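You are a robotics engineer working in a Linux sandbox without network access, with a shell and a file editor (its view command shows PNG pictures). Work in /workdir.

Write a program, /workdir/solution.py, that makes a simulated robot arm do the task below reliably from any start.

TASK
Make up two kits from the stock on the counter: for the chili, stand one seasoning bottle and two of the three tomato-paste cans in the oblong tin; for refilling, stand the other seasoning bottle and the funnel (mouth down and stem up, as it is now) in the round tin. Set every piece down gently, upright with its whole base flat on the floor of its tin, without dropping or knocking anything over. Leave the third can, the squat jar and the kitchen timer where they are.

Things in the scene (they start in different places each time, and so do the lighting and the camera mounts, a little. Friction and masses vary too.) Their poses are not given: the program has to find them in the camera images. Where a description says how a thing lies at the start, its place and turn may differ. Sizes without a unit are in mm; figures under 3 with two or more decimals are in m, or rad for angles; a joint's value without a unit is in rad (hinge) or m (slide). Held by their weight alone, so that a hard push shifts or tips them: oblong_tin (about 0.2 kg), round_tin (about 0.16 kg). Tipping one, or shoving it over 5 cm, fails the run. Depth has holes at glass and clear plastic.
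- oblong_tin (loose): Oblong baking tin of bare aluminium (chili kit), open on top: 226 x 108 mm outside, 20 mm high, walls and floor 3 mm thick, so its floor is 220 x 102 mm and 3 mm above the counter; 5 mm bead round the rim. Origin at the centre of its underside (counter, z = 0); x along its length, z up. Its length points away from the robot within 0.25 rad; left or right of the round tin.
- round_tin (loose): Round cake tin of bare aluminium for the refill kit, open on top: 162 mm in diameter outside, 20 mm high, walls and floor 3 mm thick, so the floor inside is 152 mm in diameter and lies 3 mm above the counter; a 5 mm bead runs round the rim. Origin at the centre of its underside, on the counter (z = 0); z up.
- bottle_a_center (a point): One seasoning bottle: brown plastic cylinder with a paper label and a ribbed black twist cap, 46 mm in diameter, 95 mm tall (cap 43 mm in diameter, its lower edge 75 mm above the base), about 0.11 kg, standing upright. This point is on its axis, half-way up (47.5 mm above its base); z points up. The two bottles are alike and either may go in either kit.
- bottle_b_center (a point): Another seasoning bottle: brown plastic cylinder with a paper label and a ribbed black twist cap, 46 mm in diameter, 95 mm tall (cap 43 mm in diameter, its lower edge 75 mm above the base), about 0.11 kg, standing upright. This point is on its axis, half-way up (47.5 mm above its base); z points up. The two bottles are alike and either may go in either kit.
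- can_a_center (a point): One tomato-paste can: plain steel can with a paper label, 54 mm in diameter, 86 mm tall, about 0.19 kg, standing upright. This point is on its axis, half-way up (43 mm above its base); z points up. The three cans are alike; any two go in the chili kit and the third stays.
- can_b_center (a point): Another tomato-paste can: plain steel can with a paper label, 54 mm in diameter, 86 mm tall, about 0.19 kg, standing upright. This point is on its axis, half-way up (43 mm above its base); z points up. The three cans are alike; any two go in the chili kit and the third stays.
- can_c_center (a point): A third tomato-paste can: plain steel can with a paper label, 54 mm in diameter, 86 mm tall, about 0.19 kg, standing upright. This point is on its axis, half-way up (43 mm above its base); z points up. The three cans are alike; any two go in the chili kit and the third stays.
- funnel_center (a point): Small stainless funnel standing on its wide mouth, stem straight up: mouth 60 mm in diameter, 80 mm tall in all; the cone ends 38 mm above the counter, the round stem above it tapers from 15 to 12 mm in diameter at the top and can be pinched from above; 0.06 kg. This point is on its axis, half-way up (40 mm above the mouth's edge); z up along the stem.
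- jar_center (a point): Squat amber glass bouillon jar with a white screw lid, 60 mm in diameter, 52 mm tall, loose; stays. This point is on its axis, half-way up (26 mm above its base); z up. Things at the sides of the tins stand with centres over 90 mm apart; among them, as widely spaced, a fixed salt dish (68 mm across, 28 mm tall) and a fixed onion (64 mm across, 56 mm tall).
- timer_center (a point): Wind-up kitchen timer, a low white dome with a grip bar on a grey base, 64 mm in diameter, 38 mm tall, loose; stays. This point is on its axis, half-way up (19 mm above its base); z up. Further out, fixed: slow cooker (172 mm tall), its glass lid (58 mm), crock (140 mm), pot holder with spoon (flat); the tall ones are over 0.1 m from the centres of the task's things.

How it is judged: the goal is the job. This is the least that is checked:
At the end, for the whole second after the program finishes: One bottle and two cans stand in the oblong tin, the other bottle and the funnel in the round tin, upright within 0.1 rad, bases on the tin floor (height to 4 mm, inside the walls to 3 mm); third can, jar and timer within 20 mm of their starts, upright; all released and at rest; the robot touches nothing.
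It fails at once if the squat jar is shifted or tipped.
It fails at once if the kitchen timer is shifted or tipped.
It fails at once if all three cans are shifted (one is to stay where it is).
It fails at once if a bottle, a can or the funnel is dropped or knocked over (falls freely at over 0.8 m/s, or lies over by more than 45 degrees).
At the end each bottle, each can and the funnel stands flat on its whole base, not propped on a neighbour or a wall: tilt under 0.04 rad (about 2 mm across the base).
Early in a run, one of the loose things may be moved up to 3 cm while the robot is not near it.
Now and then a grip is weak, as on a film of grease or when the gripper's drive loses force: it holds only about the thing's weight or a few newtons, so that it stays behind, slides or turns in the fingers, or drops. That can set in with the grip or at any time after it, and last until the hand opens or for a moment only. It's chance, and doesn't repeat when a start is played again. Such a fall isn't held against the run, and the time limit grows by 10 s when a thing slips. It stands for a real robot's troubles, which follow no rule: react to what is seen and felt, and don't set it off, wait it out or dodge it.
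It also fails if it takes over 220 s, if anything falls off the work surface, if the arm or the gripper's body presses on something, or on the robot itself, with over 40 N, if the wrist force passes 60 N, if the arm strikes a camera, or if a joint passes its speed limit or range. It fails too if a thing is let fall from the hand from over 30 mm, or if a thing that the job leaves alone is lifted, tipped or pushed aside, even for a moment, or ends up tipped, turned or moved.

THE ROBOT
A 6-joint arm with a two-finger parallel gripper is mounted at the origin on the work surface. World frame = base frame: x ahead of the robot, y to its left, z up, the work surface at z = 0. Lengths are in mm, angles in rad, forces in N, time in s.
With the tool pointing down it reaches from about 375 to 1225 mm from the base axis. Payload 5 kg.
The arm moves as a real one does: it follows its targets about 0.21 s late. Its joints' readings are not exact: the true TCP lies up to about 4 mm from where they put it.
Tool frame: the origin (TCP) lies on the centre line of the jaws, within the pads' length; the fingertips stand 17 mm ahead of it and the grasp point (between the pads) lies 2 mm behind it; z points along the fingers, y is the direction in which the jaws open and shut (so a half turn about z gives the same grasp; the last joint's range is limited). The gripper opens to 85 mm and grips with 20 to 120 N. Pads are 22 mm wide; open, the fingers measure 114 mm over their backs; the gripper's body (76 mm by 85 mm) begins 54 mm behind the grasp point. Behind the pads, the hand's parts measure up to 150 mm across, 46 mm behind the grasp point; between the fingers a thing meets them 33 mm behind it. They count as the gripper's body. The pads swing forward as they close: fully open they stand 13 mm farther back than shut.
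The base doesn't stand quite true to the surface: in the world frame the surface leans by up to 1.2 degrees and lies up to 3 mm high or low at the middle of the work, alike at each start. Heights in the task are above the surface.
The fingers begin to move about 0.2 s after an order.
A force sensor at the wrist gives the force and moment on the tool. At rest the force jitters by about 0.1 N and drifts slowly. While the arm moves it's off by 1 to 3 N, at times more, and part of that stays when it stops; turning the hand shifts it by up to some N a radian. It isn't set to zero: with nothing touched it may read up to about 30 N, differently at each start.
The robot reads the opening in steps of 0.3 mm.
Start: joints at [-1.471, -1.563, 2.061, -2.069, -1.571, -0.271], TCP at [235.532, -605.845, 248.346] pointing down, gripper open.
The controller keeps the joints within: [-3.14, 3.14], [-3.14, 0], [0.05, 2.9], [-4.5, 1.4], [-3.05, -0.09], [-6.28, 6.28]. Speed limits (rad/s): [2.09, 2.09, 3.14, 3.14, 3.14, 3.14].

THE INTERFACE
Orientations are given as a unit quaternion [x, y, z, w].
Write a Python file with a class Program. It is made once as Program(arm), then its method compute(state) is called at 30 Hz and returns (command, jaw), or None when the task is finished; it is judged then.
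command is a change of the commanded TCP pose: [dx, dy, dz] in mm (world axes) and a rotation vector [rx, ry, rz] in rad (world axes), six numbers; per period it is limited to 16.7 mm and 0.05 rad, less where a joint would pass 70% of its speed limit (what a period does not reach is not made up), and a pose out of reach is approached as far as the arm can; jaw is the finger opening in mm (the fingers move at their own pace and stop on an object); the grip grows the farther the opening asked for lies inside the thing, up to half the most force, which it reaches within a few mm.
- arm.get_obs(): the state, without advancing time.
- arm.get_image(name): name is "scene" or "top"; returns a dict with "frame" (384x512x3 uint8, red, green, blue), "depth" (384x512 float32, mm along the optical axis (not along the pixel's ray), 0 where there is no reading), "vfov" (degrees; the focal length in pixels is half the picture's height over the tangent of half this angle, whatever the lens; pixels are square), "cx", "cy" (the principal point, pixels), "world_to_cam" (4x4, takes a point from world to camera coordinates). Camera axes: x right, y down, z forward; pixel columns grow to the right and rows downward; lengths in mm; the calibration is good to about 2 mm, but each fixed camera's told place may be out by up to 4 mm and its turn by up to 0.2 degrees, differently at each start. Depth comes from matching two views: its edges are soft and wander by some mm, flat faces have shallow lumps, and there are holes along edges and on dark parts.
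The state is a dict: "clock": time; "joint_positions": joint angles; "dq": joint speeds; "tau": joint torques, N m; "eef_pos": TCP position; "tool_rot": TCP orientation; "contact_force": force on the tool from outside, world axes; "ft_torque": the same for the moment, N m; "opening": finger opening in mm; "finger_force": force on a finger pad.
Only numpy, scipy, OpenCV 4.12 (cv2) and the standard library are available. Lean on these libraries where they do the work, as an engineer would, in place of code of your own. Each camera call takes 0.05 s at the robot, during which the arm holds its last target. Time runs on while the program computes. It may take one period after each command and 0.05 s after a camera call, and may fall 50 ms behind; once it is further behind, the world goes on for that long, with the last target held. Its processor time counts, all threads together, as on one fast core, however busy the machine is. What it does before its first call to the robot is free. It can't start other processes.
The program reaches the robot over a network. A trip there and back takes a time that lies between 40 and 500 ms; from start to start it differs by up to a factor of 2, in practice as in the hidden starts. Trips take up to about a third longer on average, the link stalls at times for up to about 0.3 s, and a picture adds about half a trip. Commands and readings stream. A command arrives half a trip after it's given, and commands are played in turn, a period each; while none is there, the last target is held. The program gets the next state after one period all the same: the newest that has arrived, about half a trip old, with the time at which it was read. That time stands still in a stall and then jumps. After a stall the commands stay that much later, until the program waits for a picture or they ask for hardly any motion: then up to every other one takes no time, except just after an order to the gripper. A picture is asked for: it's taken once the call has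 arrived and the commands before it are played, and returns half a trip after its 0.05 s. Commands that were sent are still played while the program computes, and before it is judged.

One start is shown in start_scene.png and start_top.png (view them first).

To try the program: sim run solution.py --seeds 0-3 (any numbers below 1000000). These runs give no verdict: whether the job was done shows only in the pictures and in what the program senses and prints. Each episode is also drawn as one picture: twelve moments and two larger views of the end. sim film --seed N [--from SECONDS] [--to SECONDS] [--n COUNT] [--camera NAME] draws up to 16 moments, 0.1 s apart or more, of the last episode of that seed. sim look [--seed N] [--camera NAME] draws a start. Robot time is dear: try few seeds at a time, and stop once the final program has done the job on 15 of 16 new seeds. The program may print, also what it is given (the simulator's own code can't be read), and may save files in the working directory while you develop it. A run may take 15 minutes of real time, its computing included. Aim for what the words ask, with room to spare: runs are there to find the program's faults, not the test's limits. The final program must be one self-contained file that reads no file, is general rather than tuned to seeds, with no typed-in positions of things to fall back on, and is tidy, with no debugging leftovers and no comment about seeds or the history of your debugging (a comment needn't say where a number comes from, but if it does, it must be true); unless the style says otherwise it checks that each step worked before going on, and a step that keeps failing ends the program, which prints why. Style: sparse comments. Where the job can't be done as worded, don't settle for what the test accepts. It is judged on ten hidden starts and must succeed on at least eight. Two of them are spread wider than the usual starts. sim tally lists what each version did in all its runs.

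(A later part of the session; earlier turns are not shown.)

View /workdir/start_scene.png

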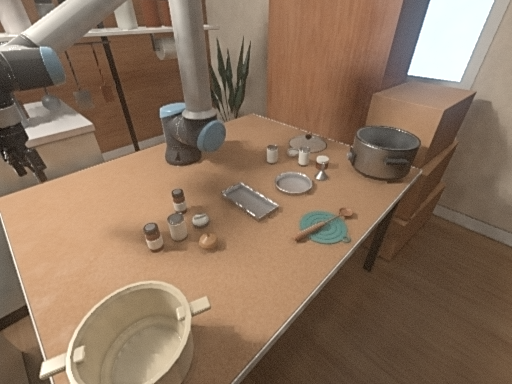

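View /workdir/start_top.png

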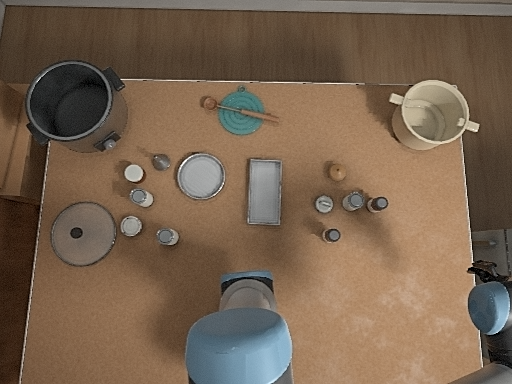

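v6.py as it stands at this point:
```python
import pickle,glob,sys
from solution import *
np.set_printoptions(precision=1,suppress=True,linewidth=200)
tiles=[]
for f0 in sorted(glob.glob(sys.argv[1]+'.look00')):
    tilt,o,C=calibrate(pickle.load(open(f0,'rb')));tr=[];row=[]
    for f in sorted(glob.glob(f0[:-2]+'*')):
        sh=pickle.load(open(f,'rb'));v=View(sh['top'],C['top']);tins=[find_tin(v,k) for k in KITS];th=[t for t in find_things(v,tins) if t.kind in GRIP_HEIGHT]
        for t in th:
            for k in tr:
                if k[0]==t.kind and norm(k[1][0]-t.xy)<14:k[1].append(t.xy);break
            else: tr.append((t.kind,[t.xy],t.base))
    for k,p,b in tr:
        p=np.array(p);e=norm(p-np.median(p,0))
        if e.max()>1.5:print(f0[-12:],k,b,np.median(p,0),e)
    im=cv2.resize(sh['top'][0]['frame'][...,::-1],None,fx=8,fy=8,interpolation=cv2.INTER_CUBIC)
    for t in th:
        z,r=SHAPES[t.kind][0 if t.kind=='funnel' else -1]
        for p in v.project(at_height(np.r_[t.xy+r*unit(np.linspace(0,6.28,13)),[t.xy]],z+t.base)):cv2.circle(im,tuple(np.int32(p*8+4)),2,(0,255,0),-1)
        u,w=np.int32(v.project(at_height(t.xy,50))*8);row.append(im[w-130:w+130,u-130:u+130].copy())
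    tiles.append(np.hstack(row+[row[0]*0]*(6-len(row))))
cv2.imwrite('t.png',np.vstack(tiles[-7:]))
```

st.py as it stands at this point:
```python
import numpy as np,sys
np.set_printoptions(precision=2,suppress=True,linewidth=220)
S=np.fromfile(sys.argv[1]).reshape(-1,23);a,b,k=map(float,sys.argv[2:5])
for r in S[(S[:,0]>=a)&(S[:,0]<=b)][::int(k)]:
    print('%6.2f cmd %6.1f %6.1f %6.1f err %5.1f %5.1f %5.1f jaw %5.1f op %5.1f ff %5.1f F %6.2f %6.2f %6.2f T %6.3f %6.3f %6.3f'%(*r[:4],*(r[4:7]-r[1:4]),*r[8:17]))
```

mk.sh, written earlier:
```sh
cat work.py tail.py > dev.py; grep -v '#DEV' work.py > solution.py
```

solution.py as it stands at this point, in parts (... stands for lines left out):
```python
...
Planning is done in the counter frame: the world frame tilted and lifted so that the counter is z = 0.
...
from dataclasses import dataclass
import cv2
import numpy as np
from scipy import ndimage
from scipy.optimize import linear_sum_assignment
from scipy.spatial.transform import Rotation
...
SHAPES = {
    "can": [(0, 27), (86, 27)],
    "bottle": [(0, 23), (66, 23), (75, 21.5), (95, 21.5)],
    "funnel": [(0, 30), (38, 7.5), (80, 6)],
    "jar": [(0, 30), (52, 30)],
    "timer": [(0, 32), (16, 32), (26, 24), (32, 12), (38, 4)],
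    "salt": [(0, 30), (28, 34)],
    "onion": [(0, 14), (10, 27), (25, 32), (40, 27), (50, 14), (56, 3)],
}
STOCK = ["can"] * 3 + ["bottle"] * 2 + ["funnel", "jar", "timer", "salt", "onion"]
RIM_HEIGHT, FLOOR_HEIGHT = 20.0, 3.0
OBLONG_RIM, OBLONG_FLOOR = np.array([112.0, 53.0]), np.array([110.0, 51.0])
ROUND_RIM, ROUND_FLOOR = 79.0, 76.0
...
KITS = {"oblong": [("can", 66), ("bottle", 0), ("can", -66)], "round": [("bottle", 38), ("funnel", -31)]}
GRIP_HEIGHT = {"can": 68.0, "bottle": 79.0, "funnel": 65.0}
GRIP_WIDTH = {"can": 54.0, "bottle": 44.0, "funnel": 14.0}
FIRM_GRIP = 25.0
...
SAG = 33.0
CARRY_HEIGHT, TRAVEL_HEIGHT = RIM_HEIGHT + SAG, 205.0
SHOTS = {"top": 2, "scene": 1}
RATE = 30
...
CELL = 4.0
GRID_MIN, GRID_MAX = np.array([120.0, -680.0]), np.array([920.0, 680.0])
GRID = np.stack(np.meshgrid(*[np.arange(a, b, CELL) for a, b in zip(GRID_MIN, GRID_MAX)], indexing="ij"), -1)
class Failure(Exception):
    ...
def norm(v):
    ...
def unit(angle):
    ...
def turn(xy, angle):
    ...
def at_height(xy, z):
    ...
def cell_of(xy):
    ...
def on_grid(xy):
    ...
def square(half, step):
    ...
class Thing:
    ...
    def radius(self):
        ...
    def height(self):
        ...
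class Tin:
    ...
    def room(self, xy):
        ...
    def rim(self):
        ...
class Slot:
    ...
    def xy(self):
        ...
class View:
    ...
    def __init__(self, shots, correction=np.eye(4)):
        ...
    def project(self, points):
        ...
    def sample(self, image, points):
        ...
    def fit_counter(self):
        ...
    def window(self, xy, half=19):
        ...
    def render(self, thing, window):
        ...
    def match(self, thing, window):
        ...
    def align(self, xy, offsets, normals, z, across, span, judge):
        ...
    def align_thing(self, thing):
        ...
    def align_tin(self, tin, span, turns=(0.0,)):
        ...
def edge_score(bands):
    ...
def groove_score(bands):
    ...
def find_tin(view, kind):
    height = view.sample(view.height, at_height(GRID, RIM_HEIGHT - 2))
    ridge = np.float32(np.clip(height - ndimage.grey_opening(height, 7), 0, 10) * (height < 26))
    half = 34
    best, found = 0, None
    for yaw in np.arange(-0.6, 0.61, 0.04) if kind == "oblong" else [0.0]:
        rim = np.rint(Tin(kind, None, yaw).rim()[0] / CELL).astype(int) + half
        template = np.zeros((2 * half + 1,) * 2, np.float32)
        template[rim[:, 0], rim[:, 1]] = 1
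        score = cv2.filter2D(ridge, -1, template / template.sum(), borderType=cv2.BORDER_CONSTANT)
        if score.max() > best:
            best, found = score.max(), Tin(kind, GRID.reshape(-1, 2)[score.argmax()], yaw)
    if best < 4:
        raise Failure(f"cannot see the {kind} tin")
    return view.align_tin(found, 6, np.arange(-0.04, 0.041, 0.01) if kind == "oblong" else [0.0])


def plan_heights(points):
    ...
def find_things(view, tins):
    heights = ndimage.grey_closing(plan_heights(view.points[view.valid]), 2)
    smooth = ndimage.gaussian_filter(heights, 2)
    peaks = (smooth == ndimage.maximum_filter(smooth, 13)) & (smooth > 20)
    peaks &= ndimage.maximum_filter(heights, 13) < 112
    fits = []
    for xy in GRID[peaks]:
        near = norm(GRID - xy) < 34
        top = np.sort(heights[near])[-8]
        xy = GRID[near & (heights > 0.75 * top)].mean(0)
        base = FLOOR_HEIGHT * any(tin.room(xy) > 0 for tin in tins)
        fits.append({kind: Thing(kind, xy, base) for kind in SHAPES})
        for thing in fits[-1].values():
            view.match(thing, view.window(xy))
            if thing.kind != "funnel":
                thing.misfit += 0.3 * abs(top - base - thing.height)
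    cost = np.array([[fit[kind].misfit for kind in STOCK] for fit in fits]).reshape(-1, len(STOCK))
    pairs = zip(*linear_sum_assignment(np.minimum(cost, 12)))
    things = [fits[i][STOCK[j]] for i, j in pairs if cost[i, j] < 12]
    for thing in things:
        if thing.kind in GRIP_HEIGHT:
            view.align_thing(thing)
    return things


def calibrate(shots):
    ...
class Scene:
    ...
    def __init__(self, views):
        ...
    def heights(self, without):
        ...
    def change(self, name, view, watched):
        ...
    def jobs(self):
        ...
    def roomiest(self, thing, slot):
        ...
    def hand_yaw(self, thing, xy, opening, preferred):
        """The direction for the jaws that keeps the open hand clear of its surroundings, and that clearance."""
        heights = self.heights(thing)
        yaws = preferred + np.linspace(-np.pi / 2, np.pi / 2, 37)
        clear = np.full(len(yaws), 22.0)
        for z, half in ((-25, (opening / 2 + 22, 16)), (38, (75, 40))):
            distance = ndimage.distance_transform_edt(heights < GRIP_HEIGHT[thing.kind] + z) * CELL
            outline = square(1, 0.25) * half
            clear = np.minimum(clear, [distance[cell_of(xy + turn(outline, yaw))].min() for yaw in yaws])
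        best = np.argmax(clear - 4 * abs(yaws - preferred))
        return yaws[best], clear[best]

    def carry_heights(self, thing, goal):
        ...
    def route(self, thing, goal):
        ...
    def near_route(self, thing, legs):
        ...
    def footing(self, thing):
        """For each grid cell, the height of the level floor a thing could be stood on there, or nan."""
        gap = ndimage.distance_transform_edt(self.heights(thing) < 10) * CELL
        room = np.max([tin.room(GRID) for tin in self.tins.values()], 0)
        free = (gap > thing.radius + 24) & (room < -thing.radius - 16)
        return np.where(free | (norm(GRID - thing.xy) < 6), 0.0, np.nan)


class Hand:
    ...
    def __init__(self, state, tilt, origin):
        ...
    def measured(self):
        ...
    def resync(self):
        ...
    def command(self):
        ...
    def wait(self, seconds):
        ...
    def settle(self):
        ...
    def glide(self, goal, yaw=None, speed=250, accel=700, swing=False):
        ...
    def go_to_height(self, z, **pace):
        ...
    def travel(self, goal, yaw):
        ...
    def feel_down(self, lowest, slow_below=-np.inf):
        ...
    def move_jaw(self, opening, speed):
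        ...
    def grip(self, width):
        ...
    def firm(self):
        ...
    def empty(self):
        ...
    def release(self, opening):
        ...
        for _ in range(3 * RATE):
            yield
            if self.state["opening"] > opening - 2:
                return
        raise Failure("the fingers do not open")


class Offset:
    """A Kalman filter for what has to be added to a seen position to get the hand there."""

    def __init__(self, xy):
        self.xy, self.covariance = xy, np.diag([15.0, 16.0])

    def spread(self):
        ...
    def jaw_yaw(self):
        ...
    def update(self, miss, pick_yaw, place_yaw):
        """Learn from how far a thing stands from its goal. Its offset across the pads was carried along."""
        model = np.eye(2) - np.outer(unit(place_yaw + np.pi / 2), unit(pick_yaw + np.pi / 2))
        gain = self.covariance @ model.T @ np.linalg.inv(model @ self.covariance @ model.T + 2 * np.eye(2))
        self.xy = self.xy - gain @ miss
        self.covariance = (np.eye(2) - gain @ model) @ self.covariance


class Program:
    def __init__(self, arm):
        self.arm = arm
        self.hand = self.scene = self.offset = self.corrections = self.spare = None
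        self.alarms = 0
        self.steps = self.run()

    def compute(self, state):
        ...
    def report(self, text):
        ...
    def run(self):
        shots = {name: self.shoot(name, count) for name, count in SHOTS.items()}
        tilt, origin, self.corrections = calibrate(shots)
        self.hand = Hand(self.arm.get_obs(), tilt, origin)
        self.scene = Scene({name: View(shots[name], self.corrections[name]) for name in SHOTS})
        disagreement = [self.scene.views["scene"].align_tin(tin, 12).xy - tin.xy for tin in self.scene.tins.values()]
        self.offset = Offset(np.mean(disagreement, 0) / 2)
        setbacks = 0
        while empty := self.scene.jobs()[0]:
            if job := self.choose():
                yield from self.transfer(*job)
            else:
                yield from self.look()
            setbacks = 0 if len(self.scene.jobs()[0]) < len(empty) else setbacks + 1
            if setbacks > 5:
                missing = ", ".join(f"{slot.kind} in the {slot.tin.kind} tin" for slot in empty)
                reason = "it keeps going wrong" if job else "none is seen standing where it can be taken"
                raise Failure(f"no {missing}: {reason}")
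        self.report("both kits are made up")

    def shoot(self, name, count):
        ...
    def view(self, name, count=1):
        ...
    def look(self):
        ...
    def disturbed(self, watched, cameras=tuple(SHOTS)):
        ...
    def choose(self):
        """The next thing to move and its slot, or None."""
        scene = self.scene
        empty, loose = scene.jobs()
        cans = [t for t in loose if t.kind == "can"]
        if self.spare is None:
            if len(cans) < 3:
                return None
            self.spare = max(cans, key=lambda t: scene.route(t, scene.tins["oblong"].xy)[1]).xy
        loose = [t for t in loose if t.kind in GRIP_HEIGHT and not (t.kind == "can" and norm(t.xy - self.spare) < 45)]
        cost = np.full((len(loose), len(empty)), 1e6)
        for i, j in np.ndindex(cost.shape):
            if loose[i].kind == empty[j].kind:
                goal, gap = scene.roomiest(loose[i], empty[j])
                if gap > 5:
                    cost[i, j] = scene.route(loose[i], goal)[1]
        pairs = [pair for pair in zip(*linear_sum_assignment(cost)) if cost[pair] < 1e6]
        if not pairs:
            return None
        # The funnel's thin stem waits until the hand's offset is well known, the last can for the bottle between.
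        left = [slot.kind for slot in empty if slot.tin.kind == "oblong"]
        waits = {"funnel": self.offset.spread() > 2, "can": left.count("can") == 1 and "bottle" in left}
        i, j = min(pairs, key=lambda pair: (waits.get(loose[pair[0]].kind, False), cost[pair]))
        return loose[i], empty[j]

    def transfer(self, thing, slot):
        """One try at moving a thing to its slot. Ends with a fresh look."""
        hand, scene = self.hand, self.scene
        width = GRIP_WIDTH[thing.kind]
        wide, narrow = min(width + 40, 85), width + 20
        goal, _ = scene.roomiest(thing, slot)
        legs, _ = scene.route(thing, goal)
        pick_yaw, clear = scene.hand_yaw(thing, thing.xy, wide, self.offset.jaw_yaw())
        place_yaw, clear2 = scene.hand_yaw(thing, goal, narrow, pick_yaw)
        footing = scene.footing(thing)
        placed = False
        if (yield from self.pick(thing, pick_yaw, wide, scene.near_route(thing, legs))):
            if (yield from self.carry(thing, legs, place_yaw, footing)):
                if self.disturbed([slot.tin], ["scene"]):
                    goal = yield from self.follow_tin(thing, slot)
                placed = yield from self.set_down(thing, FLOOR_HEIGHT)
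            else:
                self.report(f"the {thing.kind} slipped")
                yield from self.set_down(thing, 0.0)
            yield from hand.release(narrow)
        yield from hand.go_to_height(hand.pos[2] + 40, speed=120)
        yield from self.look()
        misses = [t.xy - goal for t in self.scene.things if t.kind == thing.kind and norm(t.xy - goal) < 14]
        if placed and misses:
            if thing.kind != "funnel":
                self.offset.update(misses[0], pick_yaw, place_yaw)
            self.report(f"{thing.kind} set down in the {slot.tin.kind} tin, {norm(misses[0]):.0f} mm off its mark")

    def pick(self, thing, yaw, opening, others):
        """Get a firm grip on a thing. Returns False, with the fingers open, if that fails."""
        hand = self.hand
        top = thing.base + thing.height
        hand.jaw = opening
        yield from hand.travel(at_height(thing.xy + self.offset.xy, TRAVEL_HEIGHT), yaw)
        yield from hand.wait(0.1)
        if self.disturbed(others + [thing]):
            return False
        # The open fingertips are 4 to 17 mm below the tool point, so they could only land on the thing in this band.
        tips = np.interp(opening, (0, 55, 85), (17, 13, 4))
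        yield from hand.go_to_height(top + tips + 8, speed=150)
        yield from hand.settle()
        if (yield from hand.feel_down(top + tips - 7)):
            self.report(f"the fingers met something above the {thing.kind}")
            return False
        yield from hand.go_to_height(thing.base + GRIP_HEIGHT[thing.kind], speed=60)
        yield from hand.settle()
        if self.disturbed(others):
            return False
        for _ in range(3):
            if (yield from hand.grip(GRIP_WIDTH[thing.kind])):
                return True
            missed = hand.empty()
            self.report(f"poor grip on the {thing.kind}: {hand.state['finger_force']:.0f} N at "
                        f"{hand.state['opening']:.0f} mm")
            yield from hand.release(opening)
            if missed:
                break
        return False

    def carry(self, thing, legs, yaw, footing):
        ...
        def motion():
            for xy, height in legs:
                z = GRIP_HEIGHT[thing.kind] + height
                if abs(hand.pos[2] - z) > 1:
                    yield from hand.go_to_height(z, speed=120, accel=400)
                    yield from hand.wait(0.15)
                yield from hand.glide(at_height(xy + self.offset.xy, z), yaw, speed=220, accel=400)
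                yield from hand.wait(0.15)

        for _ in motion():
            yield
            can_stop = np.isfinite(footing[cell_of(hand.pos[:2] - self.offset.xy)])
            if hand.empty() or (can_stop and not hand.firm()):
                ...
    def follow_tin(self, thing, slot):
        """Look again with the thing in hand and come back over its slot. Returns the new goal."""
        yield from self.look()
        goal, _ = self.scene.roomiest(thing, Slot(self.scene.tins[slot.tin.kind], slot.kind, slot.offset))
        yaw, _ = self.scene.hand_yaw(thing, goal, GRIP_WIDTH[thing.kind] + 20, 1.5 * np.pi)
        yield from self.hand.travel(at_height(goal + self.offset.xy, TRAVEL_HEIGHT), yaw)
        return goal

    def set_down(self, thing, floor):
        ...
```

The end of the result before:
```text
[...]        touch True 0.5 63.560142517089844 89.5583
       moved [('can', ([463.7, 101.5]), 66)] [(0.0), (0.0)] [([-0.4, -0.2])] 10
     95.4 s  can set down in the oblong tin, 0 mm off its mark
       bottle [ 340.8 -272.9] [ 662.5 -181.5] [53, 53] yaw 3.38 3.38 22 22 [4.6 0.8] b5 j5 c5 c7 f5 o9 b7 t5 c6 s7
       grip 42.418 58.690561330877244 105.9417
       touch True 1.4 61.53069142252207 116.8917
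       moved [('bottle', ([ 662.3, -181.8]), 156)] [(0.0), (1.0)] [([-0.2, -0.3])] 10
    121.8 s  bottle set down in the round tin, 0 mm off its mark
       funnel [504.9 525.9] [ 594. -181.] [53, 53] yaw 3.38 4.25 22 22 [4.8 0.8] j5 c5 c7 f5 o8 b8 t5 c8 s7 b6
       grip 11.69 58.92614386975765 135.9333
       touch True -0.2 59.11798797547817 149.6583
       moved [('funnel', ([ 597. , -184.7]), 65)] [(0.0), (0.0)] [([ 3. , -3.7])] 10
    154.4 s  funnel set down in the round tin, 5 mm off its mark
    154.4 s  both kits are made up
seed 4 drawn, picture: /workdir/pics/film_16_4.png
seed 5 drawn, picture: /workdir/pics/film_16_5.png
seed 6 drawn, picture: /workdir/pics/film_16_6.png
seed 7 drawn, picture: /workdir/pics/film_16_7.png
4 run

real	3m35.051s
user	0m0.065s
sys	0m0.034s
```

```bash
cd /workdir; cat > touch.py <<'E'
import numpy as np,glob,pickle
from solution import *
np.set_printoptions(precision=1,suppress=True,linewidth=200)
rows=[]
for ri,f in enumerate(sorted(glob.glob('data/r*.look00'))):
    b=f[:-7];S=np.fromfile((glob.glob(b+'*.st'))[0]).reshape(-1,23)
    tilt,o,C=calibrate(pickle.load(open(f,'rb')));Th=[]
    for g in sorted(glob.glob(b+'.look*')):
        v=View(pickle.load(open(g,'rb'))['top'],C['top']);Th.append([t for t in find_things(v,[find_tin(v,k) for k in KITS]) if t.kind in GRIP_HEIGHT])
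    allT=[t for T in Th for t in T];seen=[]
    firm=S[:,10]>25
    for i in np.where(firm[1:]&~firm[:-1])[0]:
        xy=S[i,1:3];u=unit(S[i,7])
        if any(norm(xy-s)<20 for s in seen):continue
        seen.append(xy);t=min(allT,key=lambda t:norm(t.xy-xy))
        if norm(t.xy-xy)>20:continue
        seg=S[i-45:i+1];T=seg[:,14:16]-seg[:8,14:16].mean(0);lat=-(T[:,0]*u[1]-T[:,1]*u[0])*-1
        j=np.argmax(abs(lat)>0.05);w={'can':54,'bottle':43.5,'funnel':13.5}[t.kind]
        e=np.sign(lat[j])*max(seg[j,9]+.3-w,0)/2
        m=(xy-t.xy)@u-e
        rows.append((ri,t.kind,t.xy,u,m));print(ri,t.kind,t.xy,'yaw %.2f e %.1f needed %.1f'%(S[i,7],e,m))
    for i in np.where(~firm[1:]&firm[:-1])[0]:
        xy=S[i,1:3];u=unit(S[i,7]);t=min(Th[-1],key=lambda t:norm(t.xy-xy))
        if norm(t.xy-xy)<20 and t.base and t.kind!='funnel': rows.append((ri,'p',t.xy,u,(xy-t.xy)@u))
pickle.dump(rows,open('rows.pkl','wb'))
E
python3 touch.py; cat > fit.py <<'E'
import pickle,numpy as np
np.set_printoptions(precision=1,suppress=True,linewidth=200)
R=pickle.load(open('rows.pkl','rb'));R=[r for r in R if r[1]!='funnel'];n=R[-1][0]+1
def basis(p,k):
    r=np.linalg.norm(p);a=p/r
    return {'x':[1,0],'y':[0,1],'r':a,'t':[-p[1]/550,p[0]/550],'s':(p-[320,0])/400}[k]
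for shared,per in [('','xy'),('r','xy'),('rt','xy'),('s','xy'),('rts','xy'),('','xyr'),('','xys'),('','xyt'),('','xyst'),('','xyrt'),('','rt')]:
    A=np.zeros((len(R),len(shared)+n*len(per)));y=np.array([r[4] for r in R])
    for i,(ri,k,p,u,m) in enumerate(R):
        for j,c in enumerate(shared):A[i,j]=u@basis(p,c)
        for j,c in enumerate(per):A[i,len(shared)+ri*len(per)+j]=u@basis(p,c)
    x=np.linalg.solve(A.T@A+.03*np.eye(A.shape[1]),A.T@y);print(shared,per,np.sqrt(((A@x-y)**2).sum()/(len(y)-A.shape[1])).round(2),x[:len(shared)],x[len(shared):].reshape(n,-1).T.tolist().__repr__()[:0],x[len(shared):].reshape(n,-1).T)
E
python3 fit.py; python3 v6.py 'data/r*_185??'
```

View /workdir/t.png

```text
0 can [ 409.2 -174.5] yaw 4.71 e 5.4 needed -6.2
0 bottle [ 341.2 -349.7] yaw 3.14 e -2.4 needed 2.2
0 funnel [574.6 291.4] yaw 5.50 e -2.9 needed 9.3
0 can [460.4 345.8] yaw 3.46 e -3.0 needed 1.7
0 bottle [413.1 217.2] yaw 3.46 e -4.5 needed 4.1
1 can [ 381.7 -226.6] yaw 4.71 e 3.0 needed -2.7
1 bottle [ 500.5 -294.2] yaw 3.14 e -4.6 needed 5.2
1 can [614.1 287.7] yaw 5.17 e -1.7 needed 3.7
1 funnel [488.1 510. ] yaw 6.10 e 0.4 needed 2.6
1 bottle [ 423.8 -384.1] yaw 5.94 e 4.0 needed -2.6
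2 can [627.4 144.6] yaw 4.45 e -4.2 needed 4.6
2 bottle [ 570.2 -264.9] yaw 6.02 e 2.8 needed -1.6
2 bottle [440.2 297.6] yaw 3.49 e 1.6 needed -6.1
2 can [580.5 224.5] yaw 5.65 e -3.4 needed 6.9
2 funnel [570.7 333.1] yaw 6.13 e 0.4 needed 2.4
3 can [ 526.5 -129.7] yaw 4.71 e 1.0 needed -0.5
3 can [ 569.  -339.3] yaw 3.14 e -1.4 needed 1.7
3 bottle [461.2 353.4] yaw 4.01 e 1.4 needed -1.0
3 bottle [471.8 267.5] yaw 5.58 e 1.3 needed -0.2
3 funnel [408.2 217.5] yaw 6.19 e 0.7 needed -1.6
4 bottle [610.6 353.4] yaw 4.71 e -4.1 needed 2.7
4 bottle [ 621.7 -227.5] yaw 3.14 e -6.8 needed 7.8
4 funnel [ 537.1 -298.8] yaw 4.19 e 20.5 needed -23.8
4 can [ 452.5 -426.3] yaw 4.71 e 3.7 needed -5.7
4 can [ 358.3 -248.6] yaw 3.14 e 0.4 needed -3.3
5 bottle [ 385.7 -216.3] yaw 4.71 e 3.6 needed -3.7
5 bottle [545.4 242.4] yaw 3.14 e -4.1 needed 2.2
5 funnel [417.6 306.7] yaw 4.71 e -3.3 needed 5.3
5 can [493.6 481.4] yaw 3.75 e -4.4 needed 0.0
5 can [ 452.  -426.9] yaw 6.20 e -1.2 needed 10.2
6 bottle [ 439.9 -182.7] yaw 4.71 e 3.6 needed -4.4
6 can [568.8 331.5] yaw 3.14 e -7.6 needed 10.7
6 funnel [400.4 191.9] yaw 4.71 e -1.8 needed 2.0
6 bottle [ 382.6 -278.8] yaw 4.71 e 2.3 needed -0.6
6 can [ 566.8 -306.3] yaw 3.93 e 1.7 needed -3.8
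7 can [619.7 223.7] yaw 4.71 e -1.7 needed 2.3
7 bottle [445.3 309.1] yaw 4.28 e -4.0 needed 2.7
7 can [354.8 262.7] yaw 6.15 e 0.7 needed 3.5
7 bottle [ 340.8 -272.7] yaw 3.38 e 1.4 needed -6.1
7 funnel [505.1 525.9] yaw 3.38 e -0.6 needed -4.1
 xy 3.91 []  [[-0.  -2.7  3.8  0.2 -0.2  4.7 -1.7  4.3]
 [ 0.2 -2.  -0.2 -0.2  2.1 -0.6  1.6 -0.8]]
r xy 3.74 [-4.7]  [[ 4.5  1.   8.4  4.2  4.   9.3  2.6  8. ]
 [-1.3 -2.8  0.6  0.2  2.6 -2.   0.6  0.5]]
rt xy 3.78 [-4.7  0.3]  [[ 4.5  0.9  8.4  4.2  4.   9.3  2.6  8. ]
 [-1.5 -3.1  0.4 -0.   2.4 -2.2  0.4  0.3]]
s xy 3.72 [-3.4]  [[ 1.6 -1.4  6.2  1.4  1.6  7.2  0.3  5.2]
 [-1.1 -2.8  0.4  0.4  2.7 -1.7  0.6  0.7]]
rts xy 3.8 [-0.4  0.4 -3.1]  [[ 1.9 -1.4  6.4  1.7  1.8  7.4  0.7  5.4]
 [-1.4 -3.2  0.1 -0.   2.3 -2.1  0.2  0.3]]
 xyr 3.89 []  [[  2.4   2.9  15.3  -0.6   4.3  13.8  -1.1  10.9]
 [ -0.6  -3.2   1.8  -0.3   2.7  -3.3   1.5   1.6]
 [ -2.5  -7.  -11.8   0.9  -4.9  -9.2  -0.7  -8.4]]
 xys 3.88 []  [[-1.7 -1.  10.1  0.4  1.9  8.6 -0.7  5.3]
 [ 1.3 -3.   1.4 -0.1  2.8 -2.4  1.1  1. ]
 [ 3.3 -4.5 -9.1 -0.7 -3.9 -5.4 -1.7 -4. ]]
 xyt 3.55 []  [[-0.1  0.6  3.1  0.3  0.9  4.7 -0.3  4.2]
 [-0.7  5.3  7.4  1.1  8.1 -5.6 -5.1 -4.5]
 [ 1.2 -7.1 -8.8 -1.4 -5.5  6.1  6.8  3.8]]
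 xyst 3.78 []  [[-2.5  0.6  4.   0.6  2.4  3.9  0.   5.1]
 [ 0.1  5.6  7.1  1.2  6.8 -5.6 -5.2 -2.6]
 [ 4.9  0.3 -1.3 -0.7 -3.6  1.1 -0.6 -3.7]
 [ 2.4 -7.4 -8.2 -1.4 -3.7  6.6  6.7  3.5]]
 xyrt 3.88 []  [[ 0.8  1.3  4.9  0.2  4.2  7.   0.1  9.5]
 [-0.9  4.3  7.5  1.   6.5 -5.8 -5.2 -1.2]
 [-0.9 -1.3 -1.9  0.2 -4.  -2.3 -0.5 -6.7]
 [ 0.9 -6.3 -8.5 -1.4 -3.6  5.6  6.8  2.3]]
 rt 3.82 []  [[-0.1 -2.6  3.6  0.4 -1.7  4.5 -1.2  3.6]
 [ 0.6 -2.7 -2.6 -0.5  1.5  3.1  2.  -0.7]]
```

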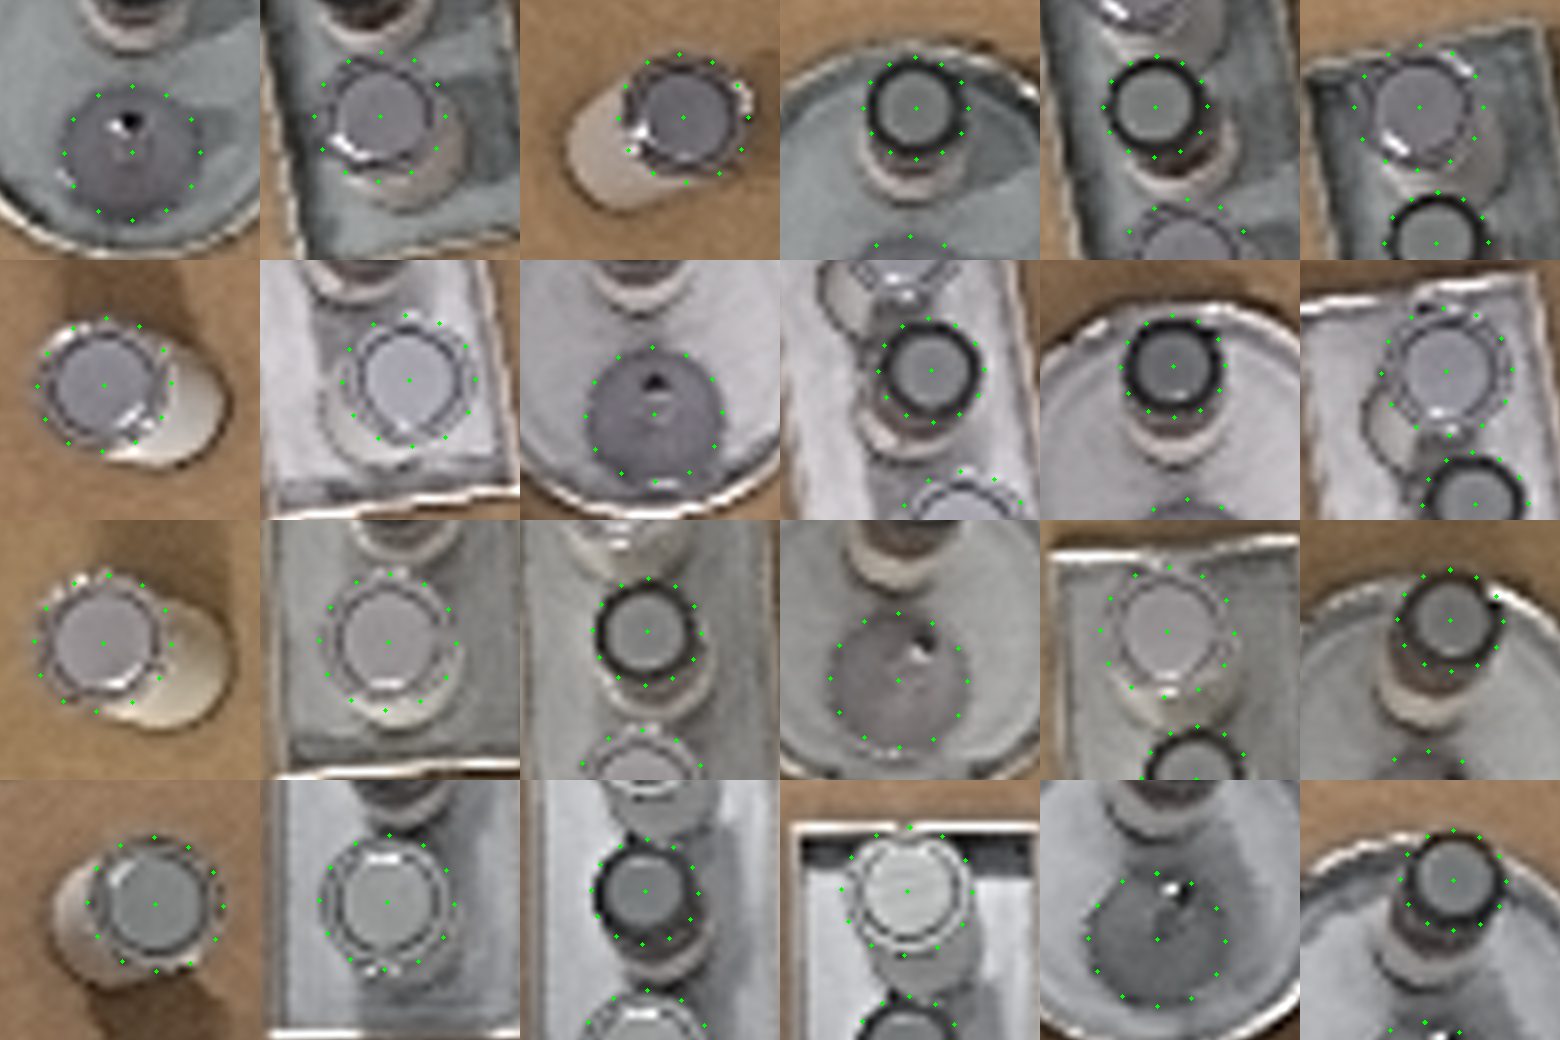

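```bash
cd /workdir; sed -i 's/e=np.sign/e=-np.sign/' touch.py; python3 touch.py | grep funnel; python3 fit.py; python3 st.py data/*18584.st 71.5 74.5 3
```

```text
0 funnel [574.6 291.4] yaw 5.50 e 2.9 needed 3.4
1 funnel [488.1 510. ] yaw 6.10 e -0.4 needed 3.4
2 funnel [570.7 333.1] yaw 6.13 e -0.4 needed 3.3
3 funnel [408.2 217.5] yaw 6.19 e -0.7 needed -0.1
4 funnel [ 537.1 -298.8] yaw 4.19 e -20.5 needed 17.1
5 funnel [417.6 306.7] yaw 4.71 e 3.3 needed -1.2
6 funnel [400.4 191.9] yaw 4.71 e 1.8 needed -1.5
7 funnel [505.1 525.9] yaw 3.38 e 0.6 needed -5.2
 xy 1.56 []  [[ 4.8  3.5  3.5  1.1  3.6  7.9  4.1  4.6]
 [-4.3 -2.4  2.1 -1.6  2.6 -1.4 -2.   1.3]]
r xy 1.01 [4.9]  [[ 0.1 -0.4 -1.3 -3.1 -0.7  3.1 -0.4  0.8]
 [-2.8 -1.6  1.2 -2.1  2.   0.  -1.  -0.1]]
rt xy 1.0 [4.9 0.4]  [[ 0.  -0.6 -1.3 -3.1 -0.9  3.1 -0.3  0.7]
 [-3.1 -2.   0.8 -2.5  1.6 -0.3 -1.4 -0.5]]
s xy 0.99 [3.2]  [[ 3.2  2.3  1.3 -0.   2.   5.6  2.2  3.8]
 [-3.2 -1.7  1.5 -2.2  2.  -0.3 -1.1 -0.1]]
rts xy 0.97 [2.8 0.4 1.6]  [[ 1.4  0.5 -0.3 -1.8  0.3  4.1  0.7  2.1]
 [-3.2 -2.   1.  -2.5  1.6 -0.4 -1.3 -0.5]]
 xyr 0.83 []  [[-1.4 -0.8 -2.5  2.3 -1.2  1.2 -0.   0.4]
 [-2.3 -1.5  1.  -1.5  2.   0.6 -1.1 -0.2]
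 [ 6.4  5.4  6.2 -1.4  5.4  6.8  4.5  5.4]]
 xys 0.78 []  [[ 2.8  1.9  0.4  1.6  1.9  4.6  1.7  4. ]
 [-2.8 -1.4  1.3 -1.4  2.   0.1 -0.8  0.2]
 [ 4.2  4.4  4.5 -1.4  3.4  4.5  4.   2.5]]
 xyt 1.4 []  [[ 4.9  1.6  3.7  1.1  2.8  7.9  4.1  4.7]
 [-2.7 -6.6 -0.3 -2.  -1.9 -0.8 -1.7  3.6]
 [-2.1  4.1  2.7  0.5  4.1 -0.7 -0.3 -2.4]]
 xyst 0.54 []  [[ 3.2  1.5  1.3  1.6  1.5  3.1  1.7  4.1]
 [-2.1 -3.3  0.5 -1.8 -0.7 -0.9 -1.1  2.4]
 [ 3.3  3.3  3.3 -1.3  3.2  6.6  4.   2.3]
 [-1.3  1.6  1.2  0.4  2.5  2.1  0.3 -2.2]]
 xyrt 0.8 []  [[-0.  -0.4  0.   2.2 -1.1 -0.2 -0.1  1.3]
 [-2.1 -3.4 -0.4 -1.7  0.   0.  -0.8  1.5]
 [ 5.   3.9  3.8 -1.3  5.   8.3  4.5  4.4]
 [-0.8  1.6  2.1  0.2  1.8  1.2 -0.3 -1.4]]
 rt 0.9 []  [[ 4.9  5.5  3.7  0.8  4.   8.1  4.3  5.9]
 [-2.3 -1.2  1.7 -1.2  2.   1.1 -1.  -0.5]]
 71.50 cmd  540.0 -296.6   65.2 err   0.0  -0.1  17.7 jaw  54.0 op  54.1 ff   0.0 F  -0.34  -7.46  -1.03 T -0.534  0.026  0.045
 71.61 cmd  540.0 -296.6   65.0 err   0.1  -0.1  13.6 jaw  54.0 op  54.1 ff   0.0 F  -0.64  -7.64  -1.92 T -0.528  0.014  0.032
 71.72 cmd  540.0 -296.6   65.0 err   0.0   0.0   8.4 jaw  54.0 op  54.1 ff   0.0 F   0.08  -7.71  -0.71 T -0.496  0.033  0.038
 71.80 cmd  540.0 -296.6   65.0 err  -0.0  -0.0   4.8 jaw  54.0 op  54.1 ff   0.0 F   0.09  -7.57  -0.49 T -0.501  0.021  0.034
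 71.92 cmd  540.0 -296.6   65.0 err  -0.0   0.0   1.9 jaw  54.0 op  54.1 ff   0.0 F  -0.03  -7.57  -1.12 T -0.515  0.022  0.035
 72.00 cmd  540.0 -296.6   65.0 err  -0.1   0.0   0.9 jaw  54.0 op  54.1 ff   0.0 F  -0.15  -7.34  -1.28 T -0.516  0.014  0.038
 72.67 cmd  540.0 -296.6   65.0 err  -0.0   0.0  -0.0 jaw  30.0 op  54.1 ff   0.0 F  -0.62  -7.62  -1.03 T -0.515  0.022  0.038
 72.78 cmd  540.0 -296.6   65.0 err  -0.0  -0.0   0.0 jaw  30.0 op  54.1 ff   0.0 F  -0.19  -7.50  -1.17 T -0.519  0.021  0.039
 72.87 cmd  540.0 -296.6   65.0 err  -0.0  -0.0   0.0 jaw  28.7 op  54.1 ff   0.0 F  -0.26  -7.49  -0.88 T -0.514  0.021  0.036
 72.96 cmd  540.0 -296.6   65.0 err  -0.0   0.0  -0.0 jaw  26.8 op  53.4 ff   0.0 F  -0.49  -7.62  -1.18 T -0.518  0.020  0.039
 73.07 cmd  540.0 -296.6   65.0 err  -0.0   0.0   0.0 jaw  24.8 op  38.4 ff   0.0 F  -0.12  -7.67  -1.11 T -0.522  0.015  0.038
 73.17 cmd  540.0 -296.6   65.0 err  -0.0  -0.0   0.0 jaw  22.9 op  30.1 ff   0.0 F  -0.19  -7.50  -1.17 T -0.513  0.020  0.036
 73.27 cmd  540.0 -296.6   65.0 err  -0.0   0.0   0.0 jaw  20.9 op  28.7 ff   0.0 F   0.06  -7.55  -1.30 T -0.516  0.025  0.037
 73.36 cmd  540.0 -296.6   65.0 err  -0.0   0.0   0.0 jaw  19.0 op  27.1 ff   0.0 F   0.02  -7.49  -0.94 T -0.523  0.016  0.038
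 73.46 cmd  540.0 -296.6   65.0 err  -0.0   0.0  -0.0 jaw  17.1 op  25.1 ff   0.0 F  -0.36  -7.64  -0.94 T -0.517  0.017  0.036
 73.57 cmd  540.0 -296.6   65.0 err  -0.0  -0.0   0.0 jaw  15.1 op  23.0 ff   0.0 F  -0.25  -7.61  -0.96 T -0.515  0.021  0.036
 73.67 cmd  540.0 -296.6   65.0 err  -0.0   0.0   0.0 jaw  13.2 op  21.0 ff   0.0 F  -0.01  -7.58  -0.99 T -0.513  0.024  0.035
 73.78 cmd  540.0 -296.6   65.0 err  -0.0   0.0  -0.0 jaw  11.2 op  18.7 ff   0.0 F  -0.34  -7.53  -1.09 T -0.517  0.027  0.037
 73.88 cmd  540.0 -296.6   65.0 err  -0.0  -0.0   0.0 jaw   9.3 op  16.7 ff   0.0 F  -0.24  -7.78  -0.93 T -0.524  0.021  0.032
 73.97 cmd  540.0 -296.6   65.0 err  -0.0  -0.0   0.0 jaw   8.0 op  15.4 ff   0.0 F  -0.24  -7.45  -1.30 T -0.527  0.023  0.035
 74.08 cmd  540.0 -296.6   65.0 err  -0.0   0.0   0.0 jaw   8.0 op  13.4 ff   9.2 F  -0.69  -7.14   0.57 T -0.442  0.190  0.035
 74.14 cmd  540.0 -296.6   65.0 err   0.0  -0.0   0.1 jaw   8.0 op  12.7 ff  29.7 F  -1.66  -6.54   2.79 T -0.224  0.408  0.037
 74.28 cmd  540.0 -296.6   65.0 err   0.1  -0.1   0.2 jaw   8.0 op  11.7 ff  59.0 F  -1.66  -6.64   3.87 T -0.153  0.466  0.051
 74.38 cmd  540.0 -296.6   65.0 err   0.1  -0.1   0.2 jaw   8.0 op  11.7 ff  59.0 F  -1.60  -6.58   3.75 T -0.156  0.460  0.044
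 74.47 cmd  540.0 -296.6   65.8 err   0.1  -0.1  -0.6 jaw   8.0 op  11.7 ff  59.0 F  -1.77  -6.72   3.69 T -0.147  0.455  0.043
```

```bash
cd /workdir; python3 - <<'E'
s=open('work.py').read()
def rep(a,b,n=1):
    global s
    assert s.count(a)>=1,a
    s=s.replace(a,b)
a=s.index('class Offset:');b=s.index('class Program:')
s=s[:a]+'''class Aim:
    """A Kalman filter for the step from a seen position to the commanded one: x, y and along the arm's reach."""

    def __init__(self, shift):
        # In trial grasps the hand fell short of what the cameras saw by 4 to 5 mm on average.
        self.estimate, self.covariance = np.r_[shift, 4.0], np.diag([6.0, 6.0, 8.0])

    @staticmethod
    def basis(xy):
        return np.c_[np.eye(2), xy / norm(xy)]

    def at(self, xy):
        return xy + self.basis(xy) @ self.estimate

    def jaw_yaw(self, xy):
        """The least certain direction, as the jaws centre a thing along theirs."""
        x, y = np.linalg.eigh(self.basis(xy) @ self.covariance @ self.basis(xy).T)[1][:, -1]
        return np.pi + np.arctan2(y, x) % np.pi

    def update(self, miss, start, start_yaw, goal, goal_yaw):
        """Learn from how far a thing stands from its goal. Its offset across the pads was carried along."""
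        carried = np.outer(unit(goal_yaw + np.pi / 2), unit(start_yaw + np.pi / 2))
        model = self.basis(goal) - carried @ self.basis(start)
        gain = self.covariance @ model.T @ np.linalg.inv(model @ self.covariance @ model.T + 2 * np.eye(2))
        self.estimate = self.estimate - gain @ miss
        self.covariance = (np.eye(3) - gain @ model) @ self.covariance


'''+s[b:]
rep('self.offset = Offset(','self.aim = Aim(')
rep('self.scene = self.offset =','self.scene = self.aim =')
rep('self.offset.jaw_yaw()','self.aim.jaw_yaw(thing.xy)')
rep('self.offset.update(misses[0], pick_yaw, place_yaw)','self.aim.update(misses[0], thing.xy, pick_yaw, goal, place_yaw)')
rep('thing.xy + self.offset.xy','self.aim.at(thing.xy)')
rep('xy + self.offset.xy, z','self.aim.at(xy), z')
rep('goal + self.offset.xy','self.aim.at(goal)')
rep('''            can_stop = np.isfinite(footing[cell_of(hand.pos[:2] - self.offset.xy)])
            if hand.empty() or (can_stop and not hand.firm()):''','''            seen = 2 * hand.pos[:2] - self.aim.at(hand.pos[:2])
            if hand.empty() or (footing[cell_of(seen)] and not hand.firm()):''')
rep('''"""For each grid cell, the height of the level floor a thing could be stood on there, or nan."""''','''"""The grid cells where the thing can be stood on its way."""''')
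rep("np.where(free | (norm(GRID - thing.xy) < 6), 0.0, np.nan)","free | (norm(GRID - thing.xy) < 6)")
rep('self.offset.xy, " "','self.aim.estimate, " "')
rep('''The funnel's thin stem waits until the hand's offset is well known, the last can for the bottle between.''','''The funnel's thin stem waits until the aim is at its best, the last can for the bottle between the cans.''')
rep('"funnel": self.offset.spread() > 2','"funnel": True')
rep('''        if self.spare is None:
            if len(cans) < 3:
                return None
            self.spare = max(cans, key=lambda t: scene.route(t, scene.tins["oblong"].xy)[1]).xy
        loose = [t for t in loose if t.kind in GRIP_HEIGHT and not (t.kind == "can" and norm(t.xy - self.spare) < 45)]
''','''        if self.spare is None and len(cans) > sum(slot.kind == "can" for slot in empty):
            self.spare = max(cans, key=lambda t: scene.route(t, scene.tins["oblong"].xy)[1]).xy
        spare = [t for t in cans if self.spare is not None and norm(t.xy - self.spare) < 45]
        loose = [t for t in loose if t.kind in GRIP_HEIGHT and t not in spare]
''')
rep('''            if thing.kind != "funnel":
                thing.misfit += 0.3 * abs(top - base - thing.height)
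''','''            if thing.kind == "funnel":
                thing.misfit += 0.5 * max(50 - heights[near].max(), 0)
            else:
                thing.misfit += 0.3 * abs(top - base - thing.height)
''')
rep('''np.minimum(cost, 12)''','np.minimum(cost, 13)');rep('cost[i, j] < 12','cost[i, j] < 13')
rep('"oblong"','"oblong tin"');rep('"round"','"round tin"')
rep('{slot.tin.kind} tin','{slot.tin.kind}');rep('the {kind} tin','the {kind}')
rep('''keeps the open hand clear of its surroundings, and that clearance."""''','''keeps the open hand clear of its surroundings."""''')
rep('''        best = np.argmax(clear - 4 * abs(yaws - preferred))
        return yaws[best], clear[best]''','''        return yaws[np.argmax(clear - 4 * abs(yaws - preferred))]''')
rep('pick_yaw, clear =','pick_yaw =');rep('place_yaw, clear2 =','place_yaw =');rep('yaw, _ = self.scene.hand_yaw','yaw = self.scene.hand_yaw')
rep('%.2f %d %d" % (pick_yaw, place_yaw, clear, clear2)','%.2f" % (pick_yaw, place_yaw)')
rep('''        placed = False
''','''        learn = thing.kind != "funnel"
        placed = False
''')
rep('''                    goal = yield from self.follow_tin(thing, slot)
''','''                    goal, place_yaw = yield from self.follow_tin(thing, slot)
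''')
rep('''        learn = thing.kind != "funnel"
''','')
rep("Returns the new goal.","Returns the new goal and yaw.")
rep("        return goal\n","        return goal, yaw\n")
rep('''KITS = {"oblong tin": [("can", 66), ("bottle", 0), ("can", -66)], "round tin": [("bottle", 38), ("funnel", -31)]}''','''KITS = {
    "oblong tin": [("can", 66), ("bottle", 0), ("can", -66)],
    "round tin": [("bottle", 38), ("funnel", -31)],
}''')
rep("# The open fingertips are 4 to 17 mm below the tool point, so they could only land on the thing in this band.","# Feel the way past the top, where a misplaced finger would land on it.")
open('work.py','w').write(s)
E
sh mk.sh; cat > v8.py <<'E'
import pickle,glob,sys
import solution
from solution import *
np.set_printoptions(precision=1,suppress=True,linewidth=200)
M={k:[] for k in SHAPES};pk=[]
for f0 in sorted(glob.glob('data/r*.look00')):
    tilt,o,C=calibrate(pickle.load(open(f0,'rb')))
    for f in sorted(glob.glob(f0[:-2]+'*')):
        sh=pickle.load(open(f,'rb'));v=View(sh['top'],C['top']);th=find_things(v,[find_tin(v,k) for k in KITS])
        if len(th)!=10:print(f,[t.kind for t in th])
        for t in th:
            M[t.kind].append(t.misfit)
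            if t.kind=='funnel':pk.append(plan_heights(v.points[v.valid])[norm(GRID-t.xy)<30].max())
for k in M:print(k,np.percentile(M[k],[0,50,95,100]))
print(np.percentile(pk,[0,5,50,100]))
S=np.vstack([np.fromfile(f).reshape(-1,23) for f in glob.glob('data/*.st')]);print(S[:,17:].min(0),S[:,17:].max(0),np.percentile(S[:,22]-S[:,17]+S[:,7],[10,50,90]))
E
python3 v8.py
```

```text
can [4.1 5.8 7.5 9.5]
bottle [3.8 6.1 8.2 9. ]
funnel [2.8 4.1 6.2 6.4]
jar [4.  5.  6.2 6.4]
timer [3.1 4.  5.2 5.4]
salt [4.4 6.1 6.9 7.3]
onion [ 3.7  7.7  9.6 10.2]
[63.3 65.  68.2 74. ]
[-1.5 -2.1  1.8 -2.5 -1.6 -2.5] [ 0.6 -1.1  2.7 -2.  -1.6  2.5] [4.7 4.7 4.8]
```

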